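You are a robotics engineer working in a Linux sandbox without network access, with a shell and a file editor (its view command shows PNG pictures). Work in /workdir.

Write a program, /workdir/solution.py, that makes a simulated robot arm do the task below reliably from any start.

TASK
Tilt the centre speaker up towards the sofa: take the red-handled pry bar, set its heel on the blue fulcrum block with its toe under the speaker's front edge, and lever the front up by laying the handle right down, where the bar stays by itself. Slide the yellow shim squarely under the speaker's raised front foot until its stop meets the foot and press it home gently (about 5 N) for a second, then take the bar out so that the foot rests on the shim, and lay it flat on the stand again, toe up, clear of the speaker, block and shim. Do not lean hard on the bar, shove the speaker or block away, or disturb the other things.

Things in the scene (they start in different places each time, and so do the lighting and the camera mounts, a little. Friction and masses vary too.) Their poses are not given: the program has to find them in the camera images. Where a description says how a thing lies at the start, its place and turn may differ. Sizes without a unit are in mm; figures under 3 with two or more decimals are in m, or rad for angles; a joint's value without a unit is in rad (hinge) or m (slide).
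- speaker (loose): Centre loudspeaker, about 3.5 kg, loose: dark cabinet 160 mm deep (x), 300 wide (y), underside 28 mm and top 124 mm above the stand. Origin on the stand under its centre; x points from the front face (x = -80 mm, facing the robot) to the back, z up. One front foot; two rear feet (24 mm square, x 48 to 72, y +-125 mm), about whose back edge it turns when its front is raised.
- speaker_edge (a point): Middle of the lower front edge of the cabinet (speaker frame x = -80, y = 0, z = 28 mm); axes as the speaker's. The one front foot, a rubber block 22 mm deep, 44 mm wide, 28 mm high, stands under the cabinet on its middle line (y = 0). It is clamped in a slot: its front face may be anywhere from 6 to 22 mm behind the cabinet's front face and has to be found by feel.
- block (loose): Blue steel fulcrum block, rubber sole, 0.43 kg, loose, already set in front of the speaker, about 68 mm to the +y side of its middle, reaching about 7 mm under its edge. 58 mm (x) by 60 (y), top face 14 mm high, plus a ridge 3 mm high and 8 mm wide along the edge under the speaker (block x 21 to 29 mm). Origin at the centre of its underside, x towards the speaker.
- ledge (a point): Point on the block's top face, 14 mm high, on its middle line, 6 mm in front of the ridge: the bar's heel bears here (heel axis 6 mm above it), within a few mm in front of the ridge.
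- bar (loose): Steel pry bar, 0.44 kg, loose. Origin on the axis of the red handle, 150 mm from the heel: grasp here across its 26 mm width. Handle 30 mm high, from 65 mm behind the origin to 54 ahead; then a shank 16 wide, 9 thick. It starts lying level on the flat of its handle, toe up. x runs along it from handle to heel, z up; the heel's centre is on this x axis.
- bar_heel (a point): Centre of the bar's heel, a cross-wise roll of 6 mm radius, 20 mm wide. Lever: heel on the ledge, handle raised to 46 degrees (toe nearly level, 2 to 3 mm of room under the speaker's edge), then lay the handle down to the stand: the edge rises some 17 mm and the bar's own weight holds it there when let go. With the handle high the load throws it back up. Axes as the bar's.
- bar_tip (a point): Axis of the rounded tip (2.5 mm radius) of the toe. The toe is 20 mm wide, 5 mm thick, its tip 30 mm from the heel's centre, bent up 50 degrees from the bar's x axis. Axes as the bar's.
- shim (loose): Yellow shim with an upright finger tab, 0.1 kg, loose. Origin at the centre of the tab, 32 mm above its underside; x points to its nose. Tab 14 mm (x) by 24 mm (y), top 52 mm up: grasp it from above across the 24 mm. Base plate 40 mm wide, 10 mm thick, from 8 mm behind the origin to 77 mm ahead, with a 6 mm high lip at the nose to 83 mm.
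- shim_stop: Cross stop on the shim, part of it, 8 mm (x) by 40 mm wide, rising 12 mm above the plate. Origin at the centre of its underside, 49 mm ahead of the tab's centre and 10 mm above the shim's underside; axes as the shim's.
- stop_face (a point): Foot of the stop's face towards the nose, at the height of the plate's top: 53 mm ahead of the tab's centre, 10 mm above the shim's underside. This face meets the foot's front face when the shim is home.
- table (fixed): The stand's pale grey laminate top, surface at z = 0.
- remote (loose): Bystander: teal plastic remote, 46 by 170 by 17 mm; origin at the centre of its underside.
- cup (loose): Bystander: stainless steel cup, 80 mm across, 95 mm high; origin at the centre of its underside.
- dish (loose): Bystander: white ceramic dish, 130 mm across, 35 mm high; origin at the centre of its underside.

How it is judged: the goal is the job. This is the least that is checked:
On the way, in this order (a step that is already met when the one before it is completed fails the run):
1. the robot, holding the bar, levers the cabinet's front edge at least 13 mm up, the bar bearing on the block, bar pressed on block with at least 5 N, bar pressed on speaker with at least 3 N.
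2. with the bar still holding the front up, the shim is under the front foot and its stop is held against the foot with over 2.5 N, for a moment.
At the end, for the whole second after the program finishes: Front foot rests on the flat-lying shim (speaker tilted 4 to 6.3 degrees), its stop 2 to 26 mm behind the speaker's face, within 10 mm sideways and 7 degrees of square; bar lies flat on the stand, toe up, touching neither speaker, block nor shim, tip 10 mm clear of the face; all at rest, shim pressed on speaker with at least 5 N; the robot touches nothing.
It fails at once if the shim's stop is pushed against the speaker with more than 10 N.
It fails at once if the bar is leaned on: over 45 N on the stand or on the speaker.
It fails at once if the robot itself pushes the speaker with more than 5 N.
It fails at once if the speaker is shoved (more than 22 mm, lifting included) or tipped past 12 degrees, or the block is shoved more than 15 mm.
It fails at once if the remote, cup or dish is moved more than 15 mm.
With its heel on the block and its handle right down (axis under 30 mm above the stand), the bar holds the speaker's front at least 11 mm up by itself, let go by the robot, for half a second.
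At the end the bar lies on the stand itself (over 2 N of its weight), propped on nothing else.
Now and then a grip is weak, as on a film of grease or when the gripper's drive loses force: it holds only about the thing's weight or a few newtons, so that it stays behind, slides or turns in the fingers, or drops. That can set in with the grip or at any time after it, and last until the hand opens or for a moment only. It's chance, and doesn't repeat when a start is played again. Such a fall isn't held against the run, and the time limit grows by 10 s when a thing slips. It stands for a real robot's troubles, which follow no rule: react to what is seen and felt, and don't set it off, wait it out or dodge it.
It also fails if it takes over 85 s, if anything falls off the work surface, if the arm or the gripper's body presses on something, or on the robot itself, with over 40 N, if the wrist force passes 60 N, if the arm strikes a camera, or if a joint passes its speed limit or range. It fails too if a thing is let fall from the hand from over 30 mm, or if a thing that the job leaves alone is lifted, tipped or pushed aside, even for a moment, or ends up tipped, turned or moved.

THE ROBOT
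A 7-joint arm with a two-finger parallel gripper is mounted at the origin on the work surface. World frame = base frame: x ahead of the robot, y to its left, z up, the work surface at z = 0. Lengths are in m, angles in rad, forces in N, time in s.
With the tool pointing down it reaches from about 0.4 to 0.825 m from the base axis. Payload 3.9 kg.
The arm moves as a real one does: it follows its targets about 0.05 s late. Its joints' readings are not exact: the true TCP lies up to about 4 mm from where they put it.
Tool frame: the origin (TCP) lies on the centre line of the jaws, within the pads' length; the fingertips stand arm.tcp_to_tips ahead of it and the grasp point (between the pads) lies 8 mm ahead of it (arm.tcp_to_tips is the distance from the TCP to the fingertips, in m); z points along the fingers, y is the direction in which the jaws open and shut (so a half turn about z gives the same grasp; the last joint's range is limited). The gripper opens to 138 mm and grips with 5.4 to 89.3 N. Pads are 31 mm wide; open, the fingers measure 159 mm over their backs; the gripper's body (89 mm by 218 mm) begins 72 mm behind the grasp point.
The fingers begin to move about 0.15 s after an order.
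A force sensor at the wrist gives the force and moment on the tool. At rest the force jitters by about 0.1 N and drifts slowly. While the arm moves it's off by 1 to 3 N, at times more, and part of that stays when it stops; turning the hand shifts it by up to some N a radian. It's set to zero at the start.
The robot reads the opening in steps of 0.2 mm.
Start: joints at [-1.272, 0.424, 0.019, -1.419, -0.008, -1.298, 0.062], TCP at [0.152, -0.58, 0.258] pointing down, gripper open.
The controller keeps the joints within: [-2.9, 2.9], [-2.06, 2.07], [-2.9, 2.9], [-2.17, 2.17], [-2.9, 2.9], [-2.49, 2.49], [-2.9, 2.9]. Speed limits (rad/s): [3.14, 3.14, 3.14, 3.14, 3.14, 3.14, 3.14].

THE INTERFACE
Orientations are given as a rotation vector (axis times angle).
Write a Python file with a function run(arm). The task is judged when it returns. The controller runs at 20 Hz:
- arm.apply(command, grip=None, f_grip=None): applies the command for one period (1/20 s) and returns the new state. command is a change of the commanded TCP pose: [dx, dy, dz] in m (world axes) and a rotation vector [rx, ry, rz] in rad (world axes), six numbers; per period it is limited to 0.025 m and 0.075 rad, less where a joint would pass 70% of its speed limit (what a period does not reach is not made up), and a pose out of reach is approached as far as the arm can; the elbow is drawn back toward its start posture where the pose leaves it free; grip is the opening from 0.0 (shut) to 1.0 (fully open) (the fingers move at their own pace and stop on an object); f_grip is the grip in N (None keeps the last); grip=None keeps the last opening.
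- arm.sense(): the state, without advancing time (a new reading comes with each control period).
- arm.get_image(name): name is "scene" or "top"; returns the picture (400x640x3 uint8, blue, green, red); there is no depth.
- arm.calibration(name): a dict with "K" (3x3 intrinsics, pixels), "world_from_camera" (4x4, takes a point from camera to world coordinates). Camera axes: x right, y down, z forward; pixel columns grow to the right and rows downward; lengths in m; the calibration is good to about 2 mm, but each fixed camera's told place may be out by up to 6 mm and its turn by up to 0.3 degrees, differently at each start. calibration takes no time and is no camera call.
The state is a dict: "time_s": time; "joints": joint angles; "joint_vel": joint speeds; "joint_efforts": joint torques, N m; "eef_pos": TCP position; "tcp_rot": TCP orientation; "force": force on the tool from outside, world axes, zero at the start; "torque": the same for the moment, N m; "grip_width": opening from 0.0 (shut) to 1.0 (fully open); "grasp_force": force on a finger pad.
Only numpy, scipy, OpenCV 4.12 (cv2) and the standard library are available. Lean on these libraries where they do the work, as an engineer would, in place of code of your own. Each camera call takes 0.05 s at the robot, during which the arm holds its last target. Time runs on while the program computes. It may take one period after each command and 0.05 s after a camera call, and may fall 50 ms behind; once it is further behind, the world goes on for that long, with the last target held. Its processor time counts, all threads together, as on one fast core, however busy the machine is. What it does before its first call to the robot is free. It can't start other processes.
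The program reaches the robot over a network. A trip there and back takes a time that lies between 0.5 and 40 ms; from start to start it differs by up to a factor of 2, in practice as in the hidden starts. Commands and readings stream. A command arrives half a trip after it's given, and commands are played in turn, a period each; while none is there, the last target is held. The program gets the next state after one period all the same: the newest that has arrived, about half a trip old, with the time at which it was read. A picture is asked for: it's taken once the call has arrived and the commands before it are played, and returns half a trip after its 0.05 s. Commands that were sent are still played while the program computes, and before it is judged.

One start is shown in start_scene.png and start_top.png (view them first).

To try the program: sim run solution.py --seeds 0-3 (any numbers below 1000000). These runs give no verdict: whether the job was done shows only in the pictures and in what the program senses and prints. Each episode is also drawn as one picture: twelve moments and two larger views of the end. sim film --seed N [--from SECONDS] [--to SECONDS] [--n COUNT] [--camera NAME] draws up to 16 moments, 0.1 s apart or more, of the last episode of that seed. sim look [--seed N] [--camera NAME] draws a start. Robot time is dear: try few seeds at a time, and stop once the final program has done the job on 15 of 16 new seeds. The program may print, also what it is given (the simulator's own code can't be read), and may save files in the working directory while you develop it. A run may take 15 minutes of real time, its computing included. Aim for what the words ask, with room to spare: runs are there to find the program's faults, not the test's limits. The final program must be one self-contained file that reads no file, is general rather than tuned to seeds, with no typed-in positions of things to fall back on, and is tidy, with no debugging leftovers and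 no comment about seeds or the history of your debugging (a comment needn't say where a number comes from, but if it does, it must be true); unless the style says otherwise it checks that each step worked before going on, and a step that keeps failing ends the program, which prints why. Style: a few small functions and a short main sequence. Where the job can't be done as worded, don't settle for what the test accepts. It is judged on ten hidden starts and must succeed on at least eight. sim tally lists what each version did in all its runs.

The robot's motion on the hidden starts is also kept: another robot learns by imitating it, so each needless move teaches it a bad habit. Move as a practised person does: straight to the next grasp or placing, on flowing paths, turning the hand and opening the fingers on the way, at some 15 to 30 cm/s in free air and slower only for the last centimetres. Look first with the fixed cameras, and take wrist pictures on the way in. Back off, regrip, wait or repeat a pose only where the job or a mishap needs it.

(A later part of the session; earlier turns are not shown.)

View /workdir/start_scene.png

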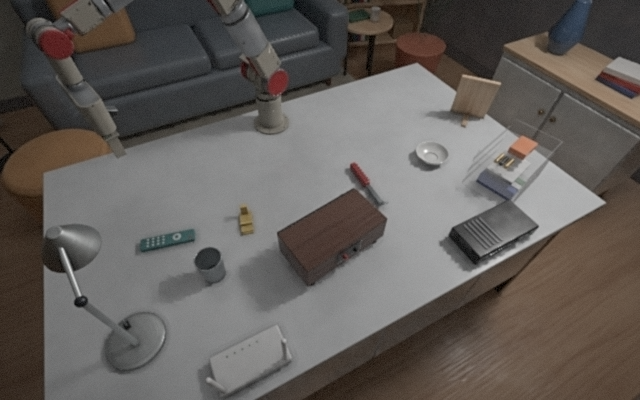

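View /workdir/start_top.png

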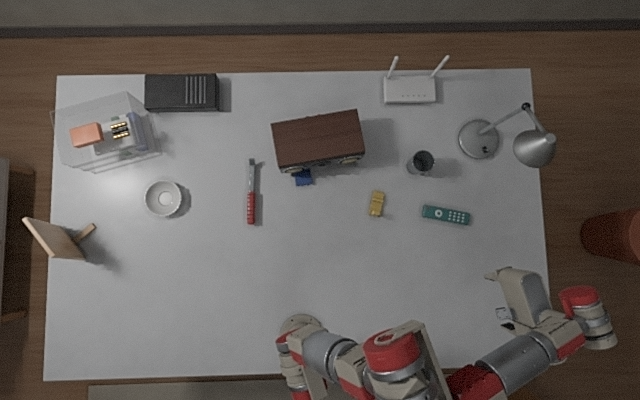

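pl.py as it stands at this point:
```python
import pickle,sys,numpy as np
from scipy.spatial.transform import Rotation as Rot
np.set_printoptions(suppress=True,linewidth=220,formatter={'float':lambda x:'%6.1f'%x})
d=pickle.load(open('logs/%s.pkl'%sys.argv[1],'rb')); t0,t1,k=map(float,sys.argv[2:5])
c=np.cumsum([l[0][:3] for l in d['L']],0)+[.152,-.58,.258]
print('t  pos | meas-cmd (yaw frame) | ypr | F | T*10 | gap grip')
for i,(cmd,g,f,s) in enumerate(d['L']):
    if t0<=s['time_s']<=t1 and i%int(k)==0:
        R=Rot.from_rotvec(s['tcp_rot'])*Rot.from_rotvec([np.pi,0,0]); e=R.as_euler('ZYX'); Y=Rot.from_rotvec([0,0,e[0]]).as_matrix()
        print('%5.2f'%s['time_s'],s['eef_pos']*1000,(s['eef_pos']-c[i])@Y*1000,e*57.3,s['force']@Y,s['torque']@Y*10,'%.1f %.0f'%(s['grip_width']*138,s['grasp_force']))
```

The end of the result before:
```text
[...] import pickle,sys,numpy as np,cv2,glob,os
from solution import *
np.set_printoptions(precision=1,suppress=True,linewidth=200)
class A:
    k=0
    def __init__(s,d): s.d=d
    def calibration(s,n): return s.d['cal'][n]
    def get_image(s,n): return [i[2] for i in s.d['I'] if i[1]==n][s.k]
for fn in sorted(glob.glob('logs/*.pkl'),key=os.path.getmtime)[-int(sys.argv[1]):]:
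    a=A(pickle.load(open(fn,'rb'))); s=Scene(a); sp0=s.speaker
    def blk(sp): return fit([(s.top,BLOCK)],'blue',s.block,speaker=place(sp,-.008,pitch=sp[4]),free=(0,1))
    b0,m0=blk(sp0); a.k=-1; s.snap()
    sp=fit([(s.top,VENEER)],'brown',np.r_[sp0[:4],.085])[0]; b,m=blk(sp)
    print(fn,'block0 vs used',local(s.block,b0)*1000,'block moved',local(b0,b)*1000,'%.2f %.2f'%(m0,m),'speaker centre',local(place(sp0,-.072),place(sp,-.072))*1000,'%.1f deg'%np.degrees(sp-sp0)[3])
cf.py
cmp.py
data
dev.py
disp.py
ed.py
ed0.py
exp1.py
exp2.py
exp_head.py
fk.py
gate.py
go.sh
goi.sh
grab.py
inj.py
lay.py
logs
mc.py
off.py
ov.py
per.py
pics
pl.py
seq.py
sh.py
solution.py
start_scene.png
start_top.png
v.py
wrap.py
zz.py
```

```bash
cd /workdir && python3 pl.py 489420 28 38 2; cat inj.py
```

```bash
cd /workdir && sim film --seed 2 --from 35.5 --to 37.6 --n 8
```

```text
t  pos | meas-cmd (yaw frame) | ypr | F | T*10 | gap grip
28.00 [ 528.9  -86.5   53.7] [  -0.1   -0.3   -0.5] [  -7.0   -8.0    0.0] [  -0.1    1.1   -0.1] [   0.2    1.7   -0.1] 24.9 0
28.10 [ 529.9  -86.6   53.7] [  -0.0   -0.3   -0.4] [  -7.0   -8.0    0.0] [  -0.4    0.9    0.3] [   0.2    1.7   -0.1] 24.9 0
28.20 [ 530.9  -86.7   53.7] [  -0.1   -0.3   -0.5] [  -7.0   -8.0    0.0] [  -0.4    0.7    0.3] [   0.1    1.8   -0.1] 24.9 0
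28.30 [ 531.9  -86.9   53.7] [  -0.0   -0.3   -0.4] [  -7.0   -8.0    0.0] [  -0.6    0.7    0.2] [   0.2    1.8   -0.1] 24.9 0
28.40 [ 532.9  -87.0   53.7] [  -0.1   -0.3   -0.6] [  -7.0   -8.0    0.0] [  -0.1    1.1   -0.0] [   0.2    1.7   -0.0] 24.9 0
28.50 [ 533.9  -87.1   53.7] [  -0.0   -0.3   -0.5] [  -7.0   -8.0    0.0] [   0.0    1.0    0.1] [   0.2    1.6   -0.1] 24.9 0
28.60 [ 534.9  -87.3   53.7] [  -0.1   -0.3   -0.5] [  -7.1   -8.0    0.0] [  -0.1    0.8   -0.1] [   0.1    1.7   -0.0] 24.9 0
28.70 [ 535.9  -87.4   53.7] [  -0.0   -0.3   -0.4] [  -7.0   -8.0    0.0] [   0.3    0.4    0.3] [   0.2    1.7    0.0] 24.9 0
28.80 [ 536.9  -87.5   53.7] [  -0.1   -0.3   -0.5] [  -7.0   -8.0    0.0] [   0.1    0.6    0.4] [   0.1    1.7   -0.0] 24.9 0
28.90 [ 537.9  -87.6   53.8] [  -0.1   -0.3   -0.5] [  -7.0   -8.0    0.0] [  -0.5    0.9    0.2] [   0.1    1.7   -0.0] 24.9 0
29.00 [ 538.9  -87.7   53.8] [  -0.1   -0.3   -0.5] [  -7.0   -8.0    0.0] [  -0.1    0.7    0.2] [   0.1    1.7   -0.0] 24.9 0
29.10 [ 539.9  -87.8   53.8] [  -0.1   -0.2   -0.5] [  -7.0   -8.0    0.0] [   0.0    0.5    0.0] [   0.1    1.7   -0.0] 24.9 0
29.20 [ 540.9  -87.9   53.7] [  -0.0   -0.2   -0.5] [  -7.0   -8.0    0.0] [  -0.5    0.3    0.5] [   0.1    1.7   -0.1] 24.9 0
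29.30 [ 541.8  -88.1   53.8] [  -0.1   -0.3   -0.4] [  -7.0   -8.0    0.0] [  -0.5    0.2   -0.2] [   0.2    1.7   -0.1] 24.9 0
29.40 [ 542.8  -88.2   53.7] [  -0.0   -0.3   -0.5] [  -7.0   -8.0    0.0] [  -0.4    0.8    0.2] [   0.1    1.7   -0.0] 24.9 0
29.50 [ 543.8  -88.3   53.8] [  -0.0   -0.3   -0.5] [  -7.0   -8.0    0.0] [  -0.0    0.9    0.5] [   0.1    1.6   -0.1] 24.9 0
29.60 [ 544.8  -88.5   53.8] [  -0.0   -0.3   -0.5] [  -7.0   -8.0    0.0] [  -0.6    0.4    0.2] [   0.1    1.7   -0.1] 24.9 0
29.70 [ 545.8  -88.6   53.8] [  -0.0   -0.3   -0.5] [  -7.0   -8.0    0.0] [  -0.5    1.0    0.1] [   0.1    1.6   -0.0] 24.9 0
29.80 [ 546.8  -88.7   53.8] [  -0.0   -0.3   -0.4] [  -7.0   -8.0    0.0] [  -0.6    0.5    0.0] [   0.1    1.6   -0.1] 24.9 0
29.90 [ 547.8  -88.8   53.7] [  -0.1   -0.3   -0.4] [  -7.0   -8.0    0.0] [  -1.0    0.4   -0.2] [   0.2    1.7   -0.1] 24.9 0
30.00 [ 548.8  -88.9   53.6] [  -0.1   -0.3   -0.5] [  -7.0   -8.0    0.0] [  -0.7    0.3    0.2] [   0.1    1.6   -0.1] 24.9 0
30.10 [ 549.8  -89.0   53.7] [  -0.1   -0.2   -0.5] [  -7.0   -8.0    0.0] [  -0.4    0.4   -0.3] [   0.1    1.7   -0.1] 24.9 0
30.20 [ 550.4  -89.2   53.8] [   0.6   -0.3   -0.5] [  -7.0   -8.0    0.0] [  -0.3    0.9    0.0] [   0.1    1.5   -0.1] 24.9 0
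30.30 [ 550.3  -89.2   53.7] [   0.5   -0.2   -0.6] [  -7.1   -8.0    0.0] [  -0.2    1.1   -0.1] [   0.1    1.7   -0.0] 24.9 0
30.40 [ 550.3  -89.3   53.7] [   0.5   -0.2   -0.7] [  -7.1   -8.0    0.0] [  -0.3    0.7   -0.1] [   0.1    1.7   -0.1] 24.9 0
30.50 [ 550.2  -89.4   53.8] [   0.5   -0.3   -0.7] [  -7.1   -8.0    0.0] [  -0.4    0.7    0.0] [   0.0    1.6   -0.1] 24.9 0
30.60 [ 550.2  -89.4   53.8] [   0.5   -0.3   -0.7] [  -7.1   -8.0    0.0] [  -0.3    0.9   -0.0] [   0.1    1.6   -0.1] 24.9 0
30.70 [ 550.3  -89.3   53.8] [   0.5   -0.3   -0.7] [  -7.1   -8.0    0.0] [  -0.8    0.8    0.0] [   0.1    1.7   -0.0] 29.4 0
30.80 [ 550.3  -89.3   53.7] [   0.5   -0.3   -0.7] [  -7.1   -8.0    0.0] [  -0.5    0.7    0.1] [   0.1    1.7   -0.0] 51.4 0
30.90 [ 550.3  -89.4   53.7] [   0.6   -0.3   -1.4] [  -7.1   -8.0    0.0] [  -0.1    0.4    0.1] [   0.1    1.4   -0.2] 58.9 0
31.00 [ 548.7  -89.2   53.6] [  -0.3   -0.4   -5.9] [  -7.1   -7.7   -0.0] [   0.2    0.5   -0.3] [   0.1    1.2   -0.1] 59.9 0
31.10 [ 545.9  -89.1   59.0] [  -1.5   -0.5  -11.7] [  -7.1   -7.4    0.0] [  -0.8    0.0   -2.2] [   0.1    2.2   -0.1] 59.9 0
31.20 [ 545.3  -89.6   75.6] [   0.7   -1.1  -14.2] [  -7.2   -7.6    0.1] [   1.7   -0.1   -1.1] [  -0.0    1.4    0.0] 59.9 0
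31.30 [ 542.6  -90.3   97.7] [   1.2   -2.1  -14.7] [  -7.3   -7.7    0.1] [   1.0   -0.5   -0.3] [  -0.0    1.8   -0.0] 59.9 0
31.40 [ 540.3  -90.5  120.2] [   1.6   -2.6  -11.0] [  -7.4   -7.9    0.1] [  -0.7    0.3    1.7] [  -0.1    1.7   -0.1] 59.9 0
31.50 [ 538.6  -89.9  136.0] [   1.4   -2.3   -6.2] [  -7.3   -8.0    0.1] [  -0.7    0.4    1.0] [   0.2    1.6   -0.0] 59.9 0
31.60 [ 537.4  -89.2  143.6] [   0.7   -1.7   -2.8] [  -7.3   -8.0    0.1] [  -0.3    0.2    0.5] [   0.1    1.6   -0.1] 59.9 0
31.70 [ 536.9  -88.6  145.5] [   0.2   -1.1   -1.5] [  -7.2   -7.9    0.1] [  -0.4    0.9    0.6] [   0.1    1.7   -0.1] 59.9 0
31.87 [ 536.8  -87.8  145.6] [   0.4   -1.0   -1.5] [  -7.1   -7.9    0.0] [  -0.1    0.9   -0.3] [  -0.0    1.5   -0.1] 59.9 0
31.97 [ 537.2  -87.1  146.9] [   3.1   -3.8   -0.6] [  -7.3   -8.0    0.0] [  -0.6    0.9   -1.0] [   0.2    1.4   -0.1] 59.9 0
32.07 [ 537.3  -81.6  150.3] [   8.8   -7.8    1.6] [  -7.3   -8.3   -0.0] [   1.6   -0.5    0.4] [  -0.9   -0.2   -0.2] 59.9 0
32.17 [ 529.4  -66.5  151.5] [   9.7  -10.0    0.8] [  -7.3   -7.9    0.0] [  -0.9    1.3   -0.6] [  -0.7    1.7   -0.2] 59.9 0
32.27 [ 519.7  -46.1  154.1] [  11.2  -11.7    0.8] [  -7.3   -7.4    0.0] [   1.3    0.6    1.2] [  -0.2    1.3   -0.1] 59.9 0
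32.37 [ 507.9  -23.4  157.1] [  11.4  -12.9    1.0] [  -7.4   -6.9    0.0] [   0.6    2.0    0.9] [   0.2    1.4   -0.1] 59.9 0
32.47 [ 496.0    0.2  160.0] [  11.5  -13.4    1.2] [  -7.4   -6.4    0.0] [  -0.4    0.6   -0.1] [  -0.0    1.4   -0.2] 59.9 0
32.57 [ 484.2   24.7  162.9] [  11.5  -12.9    1.3] [  -7.4   -5.9    0.1] [   0.1    0.5   -0.4] [   0.0    1.2   -0.0] 59.9 0
32.67 [ 472.4   49.3  165.8] [  11.6  -12.5    1.4] [  -7.4   -5.4    0.1] [  -1.1    0.6   -0.1] [   0.0    1.1   -0.1] 59.9 0
32.77 [ 460.6   73.7  168.6] [  11.6  -12.2    1.4] [  -7.4   -4.8    0.2] [   0.3    0.4    0.4] [   0.1    1.0   -0.0] 59.9 0
32.87 [ 448.7   98.0  171.4] [  11.6  -11.9    1.5] [  -7.4   -4.3    0.2] [  -1.8    0.1   -0.8] [   0.0    0.9   -0.0] 59.9 0
32.97 [ 436.9  122.3  174.1] [  11.6  -11.7    1.4] [  -7.4   -3.7    0.2] [  -1.2    1.6   -0.2] [  -0.0    0.7   -0.1] 59.9 0
33.07 [ 425.0  146.5  176.9] [  11.6  -11.5    1.4] [  -7.4   -3.2    0.2] [  -1.2   -0.8   -0.9] [   0.3    0.2   -0.1] 59.9 0
33.17 [ 411.4  169.9  178.5] [  10.0  -12.4    0.2] [  -7.4   -2.5    0.1] [   0.4    0.1    0.3] [   0.2    0.4   -0.1] 59.9 0
33.27 [ 396.7  192.0  179.1] [   7.4  -14.7   -1.9] [  -7.3   -1.6   -0.2] [  -0.2   -0.2   -0.8] [  -0.4    1.2   -0.0] 59.9 0
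33.37 [ 385.3  215.2  181.9] [   7.3  -14.5   -1.7] [  -7.2   -1.2   -0.2] [   0.8    0.9   -0.8] [   0.3   -0.1   -0.0] 59.9 0
33.47 [ 374.3  237.9  185.6] [   5.0  -10.9   -0.2] [  -7.0   -0.9   -0.1] [   1.0    1.1    1.7] [   0.3    0.1   -0.1] 59.9 0
33.57 [ 365.1  256.9  189.0] [   1.0   -4.5    1.7] [  -6.6   -0.7    0.1] [  -2.5    2.6    0.1] [   1.8    1.4    0.0] 59.9 0
33.67 [ 361.8  265.1  189.7] [   0.0   -1.8    1.9] [  -6.7   -0.5    0.2] [  -1.5    1.8    0.6] [   1.0    0.7    0.0] 59.9 0
33.77 [ 360.7  268.2  189.2] [  -0.7   -0.1    1.2] [  -6.8   -0.3    0.1] [  -0.4    0.4    0.3] [  -0.0   -0.2   -0.0] 59.9 0
34.04 [ 360.8  269.1  187.7] [  -0.7    0.8   -0.3] [  -6.9   -0.0    0.0] [  -0.1    1.0   -0.1] [   0.4    0.1   -0.1] 59.9 0
34.14 [ 361.8  267.7  187.5] [  -0.6    0.5   -0.4] [  -7.1   -0.0   -0.0] [  -0.2    0.9    0.6] [   0.2   -0.0    0.0] 59.9 0
34.24 [ 363.8  265.2  187.3] [  -2.8    1.8   -0.3] [  -7.1   -0.0   -0.0] [   0.3    0.8    0.0] [   0.4    0.2   -0.1] 56.6 0
34.34 [ 369.2  259.3  186.8] [  -6.5    4.6   -0.2] [  -7.1   -0.1   -0.1] [  -1.9    1.5    1.1] [   0.8    0.8   -0.1] 56.1 0
34.44 [ 380.4  247.7  185.9] [  -9.1    7.5    0.1] [  -7.3   -0.5    0.0] [  -2.1    1.4    0.5] [   0.8    0.7   -0.0] 56.1 0
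34.54 [ 395.5  230.6  184.6] [ -11.0    9.7    0.0] [  -7.6   -0.9    0.1] [  -1.4    3.0   -0.1] [   0.6    0.4   -0.0] 56.1 0
34.64 [ 412.8  209.4  183.1] [ -11.2   10.9    0.0] [  -8.0   -1.5    0.1] [  -0.1    1.1   -0.6] [   0.3    0.2   -0.1] 56.1 0
34.74 [ 429.9  185.8  181.6] [ -10.4   11.2    0.0] [  -8.3   -2.1    0.1] [  -2.3    1.2   -1.6] [   0.2    0.2   -0.1] 56.1 0
34.84 [ 445.3  161.0  180.1] [  -9.9   11.2    0.0] [  -8.6   -2.7    0.0] [  -0.7   -0.0    0.8] [   0.2    0.6   -0.1] 56.1 0
34.94 [ 459.5  135.3  178.7] [  -8.8   11.3    0.1] [  -8.8   -3.3   -0.1] [  -1.9    0.8    0.4] [   0.3    0.4   -0.0] 56.1 0
35.04 [ 472.0  109.1  177.3] [  -8.0   11.7    0.1] [  -9.1   -3.9   -0.1] [  -1.1    0.7   -1.6] [   0.3    0.6    0.0] 56.1 0
35.14 [ 482.6   82.4  175.7] [  -7.5   12.1   -0.0] [  -9.3   -4.5   -0.1] [  -0.3    0.7   -1.4] [   0.2    0.7   -0.1] 56.1 0
35.24 [ 491.8   55.1  174.3] [  -6.8   12.4    0.2] [  -9.6   -5.1   -0.1] [   1.4   -0.1   -0.5] [   0.2    0.8    0.0] 56.1 0
35.34 [ 499.3   27.6  172.2] [  -5.9   12.6    1.0] [  -9.9   -5.6   -0.1] [  -0.3    0.6    0.3] [   0.1    0.9    0.0] 56.1 0
35.44 [ 505.3    0.2  168.2] [  -4.9   12.2    2.8] [ -10.2   -6.2   -0.1] [  -1.9    3.7    1.3] [  -0.2    1.4   -0.2] 56.1 0
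35.54 [ 511.9  -25.9  162.2] [  -1.8   11.5    6.5] [ -10.5   -7.0   -0.0] [  -1.3    1.9    0.7] [  -0.1    1.4   -0.1] 56.1 0
35.64 [ 518.5  -50.6  152.7] [   2.8    8.3   10.6] [ -10.8   -7.8    0.0] [   0.7    1.6    1.3] [  -0.0    0.5   -0.1] 56.1 0
35.74 [ 519.8  -73.5  137.5] [   3.5    0.2   11.6] [ -11.5   -8.1   -0.1] [   0.7   -1.9   -1.1] [  -2.5    1.3   -0.5] 56.1 0
35.84 [ 521.5  -86.4  120.6] [   3.9   -4.2   12.1] [ -11.7   -8.3   -0.1] [   0.1    0.9    0.5] [   0.6    1.6    0.0] 56.1 0
35.94 [ 523.4  -93.4  103.1] [   4.3   -7.6   11.8] [ -11.9   -8.4   -0.2] [  -0.5   -1.0   -1.0] [  -1.1    1.6   -0.2] 56.1 0
36.04 [ 525.6  -95.2   86.4] [   4.6   -8.3   10.3] [ -11.9   -8.4   -0.1] [  -1.3    1.0   -0.1] [   0.2    1.8   -0.0] 56.1 0
36.14 [ 527.5  -95.5   72.5] [   4.9   -8.2    8.0] [ -11.8   -8.4   -0.1] [  -1.0    1.2   -0.8] [  -0.2    1.3   -0.2] 56.1 0
36.24 [ 527.6  -93.3   62.0] [   3.5   -6.1    4.4] [ -11.6   -8.2   -0.1] [  -0.1    1.1   -0.7] [   0.3    1.8   -0.0] 56.1 0
36.34 [ 527.3  -91.2   56.4] [   2.4   -4.1    1.8] [ -11.4   -8.1   -0.0] [  -0.8    0.9   -0.1] [   0.3    1.7   -0.1] 56.1 0
36.44 [ 527.0  -90.2   54.5] [   1.8   -3.1    0.5] [ -11.3   -8.1   -0.0] [  -0.9    0.1   -0.5] [   0.2    1.8   -0.2] 56.1 0
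36.54 [ 526.8  -89.2   54.1] [   1.4   -2.2    0.2] [ -11.2   -8.1    0.0] [  -0.6    0.5    0.9] [   0.1    1.7   -0.1] 56.1 0
36.64 [ 526.6  -88.2   53.8] [   0.9   -1.3   -0.2] [ -11.1   -8.1    0.0] [  -0.5    0.4    0.0] [   0.1    1.8   -0.1] 56.1 0
36.74 [ 526.5  -87.5   53.6] [   0.7   -0.6   -0.3] [ -11.1   -8.0    0.0] [  -0.6    0.6    0.5] [   0.2    1.7   -0.0] 46.9 0
36.84 [ 526.3  -87.1   53.4] [   0.5   -0.2   -0.5] [ -11.1   -8.0    0.1] [  -0.4    0.9   -0.3] [   0.1    1.8   -0.0] 33.4 0
36.94 [ 526.3  -86.8   53.3] [   0.4    0.1   -0.6] [ -11.1   -8.0    0.1] [  -0.2    0.5    0.4] [  -0.6    1.8   -0.1] 23.7 50
37.04 [ 526.3  -86.7   53.3] [   0.5    0.1   -0.6] [ -11.0   -8.0    0.0] [  -0.2    0.6    1.2] [  -0.7    1.6   -0.1] 23.7 50
37.14 [ 526.5  -86.5   53.3] [   2.1    0.3   -0.8] [ -10.9   -8.1    0.0] [  -0.6    0.4    8.0] [  -2.3    1.3   -0.5] 23.7 50
37.24 [ 526.5  -86.5   53.2] [  -0.0   -0.0    0.0] [ -10.1   -8.2    0.0] [  -0.9    1.4   11.0] [   3.0   -1.6    0.3] 23.7 50
37.34 [ 526.7  -85.9   52.8] [   0.1    0.6   -0.4] [  -9.8   -8.2   -0.2] [  -0.4    0.0   10.0] [  -3.1   -1.3   -0.6] 24.1 8
37.44 [ 526.6  -85.8   52.8] [   0.1    0.8   -0.4] [ -10.2   -8.2   -0.1] [  -0.9   -0.4   11.7] [  -3.1   -0.8   -0.3] 24.1 8
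37.54 [ 526.7  -85.7   52.8] [   0.1    1.0   -0.5] [ -10.3   -8.2   -0.1] [  -0.7   -0.4   11.2] [  -2.9   -1.1   -0.2] 24.1 8
37.64 [ 526.6  -85.6   52.8] [   0.1    1.1   -0.5] [ -10.5   -8.2   -0.1] [  -0.3    0.1   11.1] [  -2.0   -1.3    0.0] 24.1 8
37.74 [ 526.6  -85.6   52.8] [   0.1    1.1   -0.5] [ -10.6   -8.2   -0.1] [  -0.3   -0.1   10.9] [  -2.0   -1.3    0.0] 24.1 8
37.84 [ 525.4  -84.4   51.5] [  -1.3    2.1   -1.8] [ -11.2   -8.0    0.2] [   2.3    1.2   -0.2] [  -0.1    0.4   -0.1] 28.6 0
37.94 [ 526.0  -83.2   51.9] [  -1.0    3.4   -1.4] [ -11.1   -8.0    0.2] [   1.2    0.6    2.5] [   0.4   -0.3    0.1] 50.9 0

# ---- development: emulated slips, chosen by start
_PLAN=dict(PLAN)
_ap=_Log.apply
def _phase():
    h=_G.get('hand'); sc=_G.get('scene')
    if not h or not h.width: return None
    import sys
    names=[]; f=sys._getframe()
    while f: names.append(f.f_code.co_name); f=f.f_back
    return names,h,sc
def _apply(s,c,grip=None,f_grip=None):
    if not hasattr(s,'todo'):
        s.todo=list(_PLAN.get('%06d'%(abs(int(s.a.calibration('top')['world_from_camera'][0,3]*1e7))%1000000),[])); s.left=0
    p=_phase()
    if p and s.todo and not s.left:
        names,h,sc=p; step,fn,cond,mode,n=s.todo[0]
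        if step in names and fn in names and eval(cond,dict(globals(),h=h,sc=sc,x=local(sc.speaker,h.pose)[0],y=local(sc.speaker,h.pose)[1],deg=np.degrees(h.pose[4]))):
            s.todo.pop(0); s.left=n; s.mode=mode; s.w=h.width; print('INJECT',step,fn,mode,n,h.state['time_s'])
    if s.left:
        s.left-=1
        if grip>0.05: s.left=0
        else:
            st=dict(s.a.apply(c,grip=(s.w+(.006 if s.mode=='drop' else .0008))/.138 if s.mode!='soft' else 0,f_grip=5.4 if s.mode=='soft' else f_grip))
            s.L.append((np.array(c),grip,f_grip,dict(st))); s.fake=5; st['grasp_force']=f_grip; return st
    st=dict(_ap(s,c,grip,f_grip))
    if getattr(s,'fake',0): s.fake-=1; st['grasp_force']=f_grip
    return st
_Log.apply=_apply
```

```text
picture: /workdir/pics/part_1_2.png
```

View /workdir/pics/part_1_2.png

```bash
cd /workdir && python3 pl.py 489420 36.8 38 1; python3 pl.py 489420 43.6 45 1; python3 pl.py 489420 25.5 28 2
```

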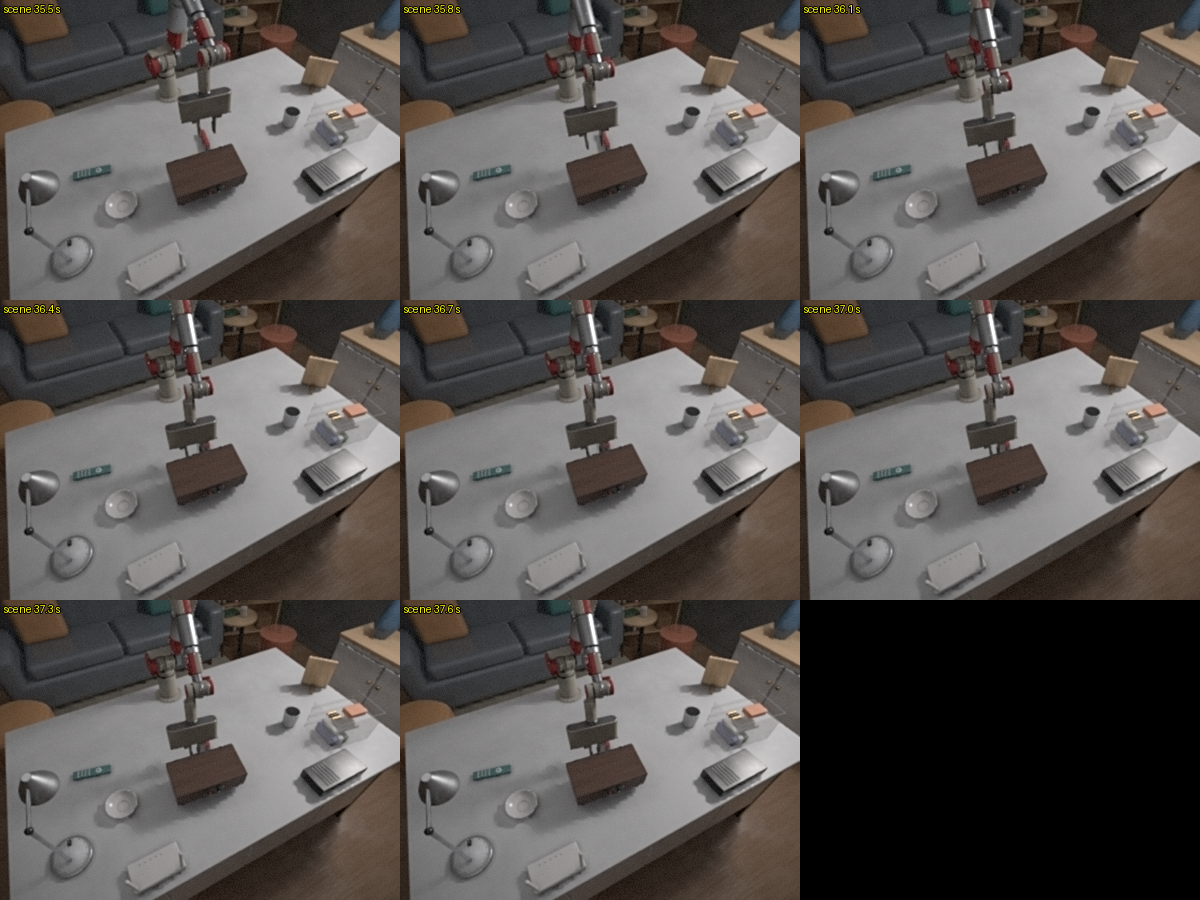

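```text
t  pos | meas-cmd (yaw frame) | ypr | F | T*10 | gap grip
36.84 [ 526.3  -87.1   53.4] [   0.5   -0.2   -0.5] [ -11.1   -8.0    0.1] [  -0.4    0.9   -0.3] [   0.1    1.8   -0.0] 33.4 0
36.89 [ 526.3  -86.9   53.4] [   0.4   -0.0   -0.6] [ -11.1   -8.0    0.1] [  -0.2    0.4   -0.0] [   0.1    1.7   -0.0] 26.5 0
36.94 [ 526.3  -86.8   53.3] [   0.4    0.1   -0.6] [ -11.1   -8.0    0.1] [  -0.2    0.5    0.4] [  -0.6    1.8   -0.1] 23.7 50
36.99 [ 526.3  -86.8   53.3] [   0.4    0.1   -0.6] [ -11.1   -8.0    0.1] [  -0.3    0.8    0.7] [  -0.4    1.8   -0.1] 23.7 50
37.04 [ 526.3  -86.7   53.3] [   0.5    0.1   -0.6] [ -11.0   -8.0    0.0] [  -0.2    0.6    1.2] [  -0.7    1.6   -0.1] 23.7 50
37.09 [ 526.4  -86.7   53.3] [   1.0    0.1   -0.7] [ -11.0   -8.0    0.0] [   0.1    0.0    2.9] [  -1.4    1.5   -0.4] 23.7 50
37.14 [ 526.5  -86.5   53.3] [   2.1    0.3   -0.8] [ -10.9   -8.1    0.0] [  -0.6    0.4    8.0] [  -2.3    1.3   -0.5] 23.7 50
37.19 [ 526.5  -86.4   53.2] [   3.6    0.2   -0.9] [ -10.5   -8.1    0.0] [  -0.2   -0.5   12.9] [  -1.4   -0.3   -0.6] 23.7 50
37.24 [ 526.5  -86.5   53.2] [  -0.0   -0.0    0.0] [ -10.1   -8.2    0.0] [  -0.9    1.4   11.0] [   3.0   -1.6    0.3] 23.7 50
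37.29 [ 526.6  -86.0   52.7] [   0.0    0.4   -0.5] [  -9.8   -8.2   -0.2] [  -0.6   -0.2   14.8] [  -1.3   -1.0    0.7] 24.1 8
37.34 [ 526.7  -85.9   52.8] [   0.1    0.6   -0.4] [  -9.8   -8.2   -0.2] [  -0.4    0.0   10.0] [  -3.1   -1.3   -0.6] 24.1 8
37.39 [ 526.6  -85.9   52.8] [   0.1    0.7   -0.4] [ -10.1   -8.2   -0.1] [  -0.7    0.8   11.3] [  -1.8   -1.4    0.1] 24.1 8
37.44 [ 526.6  -85.8   52.8] [   0.1    0.8   -0.4] [ -10.2   -8.2   -0.1] [  -0.9   -0.4   11.7] [  -3.1   -0.8   -0.3] 24.1 8
37.49 [ 526.6  -85.8   52.8] [   0.1    0.9   -0.5] [ -10.3   -8.2   -0.1] [  -0.4   -0.1   11.2] [  -1.8   -1.0    0.1] 24.1 8
37.54 [ 526.7  -85.7   52.8] [   0.1    1.0   -0.5] [ -10.3   -8.2   -0.1] [  -0.7   -0.4   11.2] [  -2.9   -1.1   -0.2] 24.1 8
37.59 [ 526.6  -85.7   52.8] [   0.1    1.0   -0.5] [ -10.4   -8.2   -0.1] [  -0.2   -0.2   11.1] [  -2.0   -1.3    0.0] 24.1 8
37.64 [ 526.6  -85.6   52.8] [   0.1    1.1   -0.5] [ -10.5   -8.2   -0.1] [  -0.3    0.1   11.1] [  -2.0   -1.3    0.0] 24.1 8
37.69 [ 526.6  -85.7   52.7] [   0.1    1.1   -0.6] [ -10.5   -8.2   -0.1] [  -0.4   -0.1   11.1] [  -2.1   -1.2    0.0] 24.1 8
37.74 [ 526.6  -85.6   52.8] [   0.1    1.1   -0.5] [ -10.6   -8.2   -0.1] [  -0.3   -0.1   10.9] [  -2.0   -1.3    0.0] 24.1 8
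37.79 [ 526.6  -85.7   52.8] [   0.1    1.1   -0.5] [ -10.6   -8.2   -0.1] [  -0.0    0.1   11.2] [  -1.9   -1.3    0.0] 24.1 8
37.84 [ 525.4  -84.4   51.5] [  -1.3    2.1   -1.8] [ -11.2   -8.0    0.2] [   2.3    1.2   -0.2] [  -0.1    0.4   -0.1] 28.6 0
37.89 [ 524.0  -83.4   51.0] [  -2.9    2.8   -2.3] [ -11.1   -7.7    0.2] [  -4.2   -0.2    0.1] [  -0.4    5.2   -0.1] 39.1 0
37.94 [ 526.0  -83.2   51.9] [  -1.0    3.4   -1.4] [ -11.1   -8.0    0.2] [   1.2    0.6    2.5] [   0.4   -0.3    0.1] 50.9 0
37.99 [ 524.7  -82.6   51.2] [  -2.4    3.8   -2.2] [ -11.0   -7.8    0.2] [  -2.7    1.0    1.9] [   0.7    3.9   -0.0] 56.8 0
t  pos | meas-cmd (yaw frame) | ypr | F | T*10 | gap grip
43.60 [ 527.6  -89.0   54.4] [   1.7   -2.7    0.5] [ -11.2   -8.1   -0.0] [  -0.3    0.7    0.0] [   0.1    1.8   -0.1] 56.1 0
43.65 [ 527.5  -88.7   54.2] [   1.5   -2.4    0.3] [ -11.2   -8.1   -0.0] [  -0.5    0.9   -0.2] [   0.1    1.8    0.0] 56.1 0
43.70 [ 527.4  -88.4   54.1] [   1.3   -2.1    0.1] [ -11.2   -8.1    0.0] [  -0.5    0.6    0.5] [  -0.1    1.7   -0.0] 56.1 0
43.75 [ 527.2  -87.9   53.9] [   1.1   -1.7   -0.0] [ -11.1   -8.1    0.0] [  -0.1    0.8    0.3] [   0.1    1.8   -0.0] 56.1 0
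43.80 [ 527.1  -87.5   53.8] [   0.9   -1.3   -0.2] [ -11.1   -8.1    0.0] [  -0.0    1.3    0.2] [   0.1    1.8   -0.0] 56.1 0
43.85 [ 527.0  -87.1   53.6] [   0.8   -0.9   -0.3] [ -11.1   -8.0    0.0] [  -0.3    0.8    0.1] [   0.1    1.6   -0.0] 52.6 0
43.90 [ 527.0  -86.9   53.6] [   0.7   -0.7   -0.4] [ -11.0   -8.0    0.0] [  -0.0    0.8    0.3] [   0.1    1.7   -0.1] 46.9 0
43.95 [ 527.0  -86.6   53.5] [   0.6   -0.5   -0.4] [ -11.0   -8.0    0.1] [  -0.0    0.5   -0.2] [   0.1    1.6   -0.0] 40.2 0
44.00 [ 526.9  -86.4   53.4] [   0.5   -0.2   -0.5] [ -11.0   -8.0    0.1] [  -0.1    0.3   -0.1] [   0.1    1.7   -0.0] 33.4 0
44.05 [ 526.9  -86.3   53.4] [   0.5   -0.1   -0.5] [ -11.0   -8.0    0.1] [  -0.2    0.6   -0.1] [   0.1    1.7    0.0] 26.5 0
44.10 [ 526.9  -86.2   53.3] [   0.4   -0.1   -0.6] [ -11.1   -8.0    0.1] [  -0.1    0.5    0.4] [  -0.5    1.7   -0.1] 23.7 50
44.15 [ 526.9  -86.2   53.3] [   0.5   -0.0   -0.6] [ -11.1   -8.0    0.1] [  -0.3    0.4    0.6] [  -0.4    1.7   -0.2] 23.7 50
44.20 [ 526.9  -86.1   53.3] [   0.5    0.0   -0.6] [ -11.0   -8.0    0.1] [  -0.1    0.3    0.7] [  -0.7    1.6   -0.2] 23.7 50
44.25 [ 526.9  -86.1   53.3] [   1.0    0.1   -0.6] [ -11.0   -8.0    0.0] [  -0.5    0.2    2.5] [  -1.3    1.5   -0.3] 23.7 50
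44.30 [ 527.0  -85.8   53.3] [   2.1    0.5   -0.7] [ -10.8   -8.1    0.0] [  -0.8    0.5    7.7] [  -0.9    0.9   -0.5] 23.7 50
44.35 [ 527.2  -85.8   53.3] [   3.7    0.5   -0.8] [ -10.2   -8.1   -0.0] [  -0.4    0.6   13.1] [  -0.7   -0.4   -0.5] 23.7 50
44.40 [ 527.1  -85.8   53.2] [  -0.1   -0.0   -0.0] [  -9.8   -8.3    0.0] [  -1.2    1.5   10.9] [   2.8   -1.6    0.1] 23.7 50
44.45 [ 527.2  -85.4   52.7] [  -0.1    0.4   -0.6] [  -9.4   -8.2   -0.1] [  -1.0    0.0   13.5] [  -2.0   -1.1    0.4] 24.1 8
44.50 [ 527.2  -85.4   52.7] [  -0.0    0.5   -0.5] [  -9.5   -8.2   -0.1] [  -0.3   -0.2   10.1] [  -2.2   -1.1   -0.1] 24.1 8
44.55 [ 527.2  -85.3   52.7] [   0.0    0.6   -0.5] [  -9.7   -8.2   -0.1] [  -0.3   -0.6   10.2] [  -3.0   -1.4   -0.3] 24.1 8
44.60 [ 527.2  -85.2   52.8] [   0.1    0.8   -0.5] [  -9.8   -8.2   -0.1] [  -0.3   -0.3   10.5] [  -3.0   -1.1   -0.2] 24.1 8
44.65 [ 527.2  -85.1   52.7] [   0.1    0.9   -0.6] [  -9.9   -8.2   -0.1] [  -0.5   -0.6   10.2] [  -3.1   -0.8   -0.2] 24.1 8
44.70 [ 527.2  -85.1   52.7] [   0.1    1.1   -0.6] [ -10.0   -8.2   -0.1] [   0.0   -0.2    9.0] [  -2.6   -1.3   -0.2] 24.1 8
44.75 [ 527.2  -84.9   52.7] [   0.1    1.2   -0.6] [ -10.1   -8.2   -0.1] [   0.0   -0.2    8.8] [  -2.6   -1.4   -0.1] 24.1 8
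44.80 [ 527.2  -85.0   52.8] [   0.1    1.2   -0.6] [ -10.2   -8.2   -0.1] [   0.1   -0.1    8.7] [  -2.6   -1.3   -0.1] 24.1 8
44.85 [ 527.2  -85.0   52.7] [   0.1    1.2   -0.6] [ -10.3   -8.2   -0.1] [  -0.2   -0.2    8.9] [  -2.5   -1.3   -0.2] 24.1 8
44.90 [ 527.2  -85.0   52.7] [   0.1    1.2   -0.6] [ -10.3   -8.2   -0.1] [  -0.3   -0.4    8.7] [  -2.7   -1.4   -0.2] 24.1 8
44.95 [ 527.2  -84.9   52.7] [   0.1    1.3   -0.6] [ -10.3   -8.2   -0.1] [   0.0   -0.3    8.8] [  -2.6   -1.4   -0.1] 24.1 8
45.00 [ 526.0  -83.9   51.7] [  -1.4    2.1   -1.6] [ -10.8   -8.0    0.1] [  -0.5    0.5   -1.5] [   1.3    1.7    0.0] 28.4 0
t  pos | meas-cmd (yaw frame) | ypr | F | T*10 | gap grip
25.50 [ 482.6  -80.6   55.2] [   3.6   -0.1    1.4] [  -7.0   -8.3    0.0] [  -1.1    0.7   -0.5] [   0.1    2.3   -0.1] 23.7 50
25.60 [ 481.7  -80.6   53.7] [   2.7   -0.1    1.0] [  -7.0   -8.2    0.0] [  -0.6    0.3   -0.4] [   0.1    2.5   -0.1] 23.7 50
25.70 [ 481.9  -80.6   53.4] [   2.8   -0.1   -0.1] [  -7.0   -8.3    0.0] [  -1.4    0.8    6.6] [   0.1    1.5   -0.0] 23.7 50
25.80 [ 481.9  -80.6   53.4] [   2.2   -0.1   -1.7] [  -7.0   -8.2    0.0] [   0.5    0.6    6.1] [  -0.5   -1.2   -0.1] 23.7 50
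25.90 [ 481.8  -80.5   53.4] [   0.8   -0.1   -1.7] [  -7.0   -8.2    0.0] [   0.6    0.2    5.5] [  -0.6   -1.4   -0.2] 23.7 50
26.00 [ 481.7  -80.5   53.4] [  -1.6   -0.1   -1.8] [  -7.0   -8.2    0.0] [   0.5    0.5    4.5] [  -0.6   -1.3   -0.1] 23.7 50
26.10 [ 482.0  -80.5   53.4] [  -4.3   -0.0   -1.7] [  -6.9   -7.8    0.0] [  -2.4    0.4    6.3] [  -0.4    3.0   -0.0] 23.7 50
26.20 [ 485.4  -81.3   53.4] [  -4.5   -0.4   -1.7] [  -7.0   -7.8    0.0] [  -1.6    0.8    2.6] [  -0.3    2.0   -0.1] 23.7 50
26.30 [ 489.8  -81.8   53.4] [  -3.8   -0.4   -1.5] [  -7.1   -7.9    0.0] [  -1.4    0.5    0.5] [  -0.3    1.7   -0.2] 23.7 50
26.40 [ 494.6  -82.2   53.4] [  -2.8   -0.2   -1.2] [  -7.1   -7.9    0.1] [  -1.1    1.0    2.0] [  -0.5    1.8   -0.2] 23.7 50
26.50 [ 498.7  -82.6   53.4] [  -2.5   -0.0   -1.1] [  -7.1   -7.9    0.1] [  -1.0    1.1   -0.0] [   0.0    2.0   -0.2] 23.7 50
26.60 [ 502.9  -83.2   53.3] [  -2.1   -0.1   -0.9] [  -7.1   -8.0    0.0] [  -0.9    0.8    0.5] [  -0.2    1.9   -0.1] 23.7 50
26.70 [ 506.8  -83.7   53.4] [  -1.9   -0.1   -0.9] [  -7.1   -8.0    0.0] [  -0.8    1.0   -0.9] [  -0.0    1.9   -0.1] 23.7 50
26.80 [ 510.8  -84.2   53.3] [  -1.7   -0.2   -0.8] [  -7.0   -8.0    0.0] [  -0.9    0.5    0.8] [  -0.2    2.0   -0.1] 23.7 50
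26.90 [ 514.5  -84.7   53.5] [  -1.3   -0.2   -0.7] [  -7.0   -8.0    0.0] [  -0.4    0.5   -0.9] [   0.1    2.1   -0.1] 23.7 50
27.00 [ 517.4  -85.0   53.3] [  -0.8   -0.2   -0.6] [  -7.0   -8.0    0.0] [  -1.1    1.1   -1.2] [   0.0    1.9   -0.1] 23.7 50
27.10 [ 519.4  -85.3   53.3] [  -0.5   -0.2   -0.6] [  -7.0   -8.0    0.0] [  -0.4    1.2   -0.9] [   0.0    1.9   -0.1] 23.7 50
27.20 [ 520.9  -85.5   53.4] [  -0.2   -0.2   -0.6] [  -7.0   -8.0    0.0] [  -0.3    0.7   -1.2] [   0.2    1.9   -0.1] 24.4 2
27.30 [ 522.2  -85.7   53.6] [   0.2   -0.3   -0.4] [  -7.0   -8.1    0.0] [  -0.3    0.7    0.1] [   0.1    1.5   -0.1] 24.9 0
27.40 [ 523.1  -85.8   53.7] [   0.0   -0.3   -0.4] [  -7.0   -8.0    0.0] [  -1.0    0.8    0.2] [   0.1    1.7   -0.1] 24.9 0
27.50 [ 524.0  -85.9   53.8] [  -0.0   -0.3   -0.4] [  -7.0   -8.0    0.0] [  -0.3    0.6   -0.0] [   0.2    1.8   -0.1] 24.9 0
27.60 [ 525.0  -86.1   53.7] [   0.0   -0.3   -0.5] [  -7.0   -8.0    0.0] [  -0.6    0.2   -0.1] [   0.2    1.7   -0.0] 24.9 0
27.70 [ 526.0  -86.1   53.7] [  -0.0   -0.3   -0.5] [  -7.0   -8.0    0.0] [  -0.3    0.6    0.2] [   0.1    1.6   -0.1] 24.9 0
27.80 [ 527.0  -86.3   53.7] [  -0.0   -0.3   -0.5] [  -7.0   -8.0    0.0] [   0.0    0.5    0.0] [   0.0    1.7   -0.1] 24.9 0
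27.90 [ 528.0  -86.4   53.7] [  -0.0   -0.3   -0.5] [  -7.0   -8.0    0.0] [  -0.4    0.7    0.3] [   0.0    1.7   -0.1] 24.9 0
28.00 [ 528.9  -86.5   53.7] [  -0.1   -0.3   -0.5] [  -7.0   -8.0    0.0] [  -0.1    1.1   -0.1] [   0.2    1.7   -0.1] 24.9 0
```

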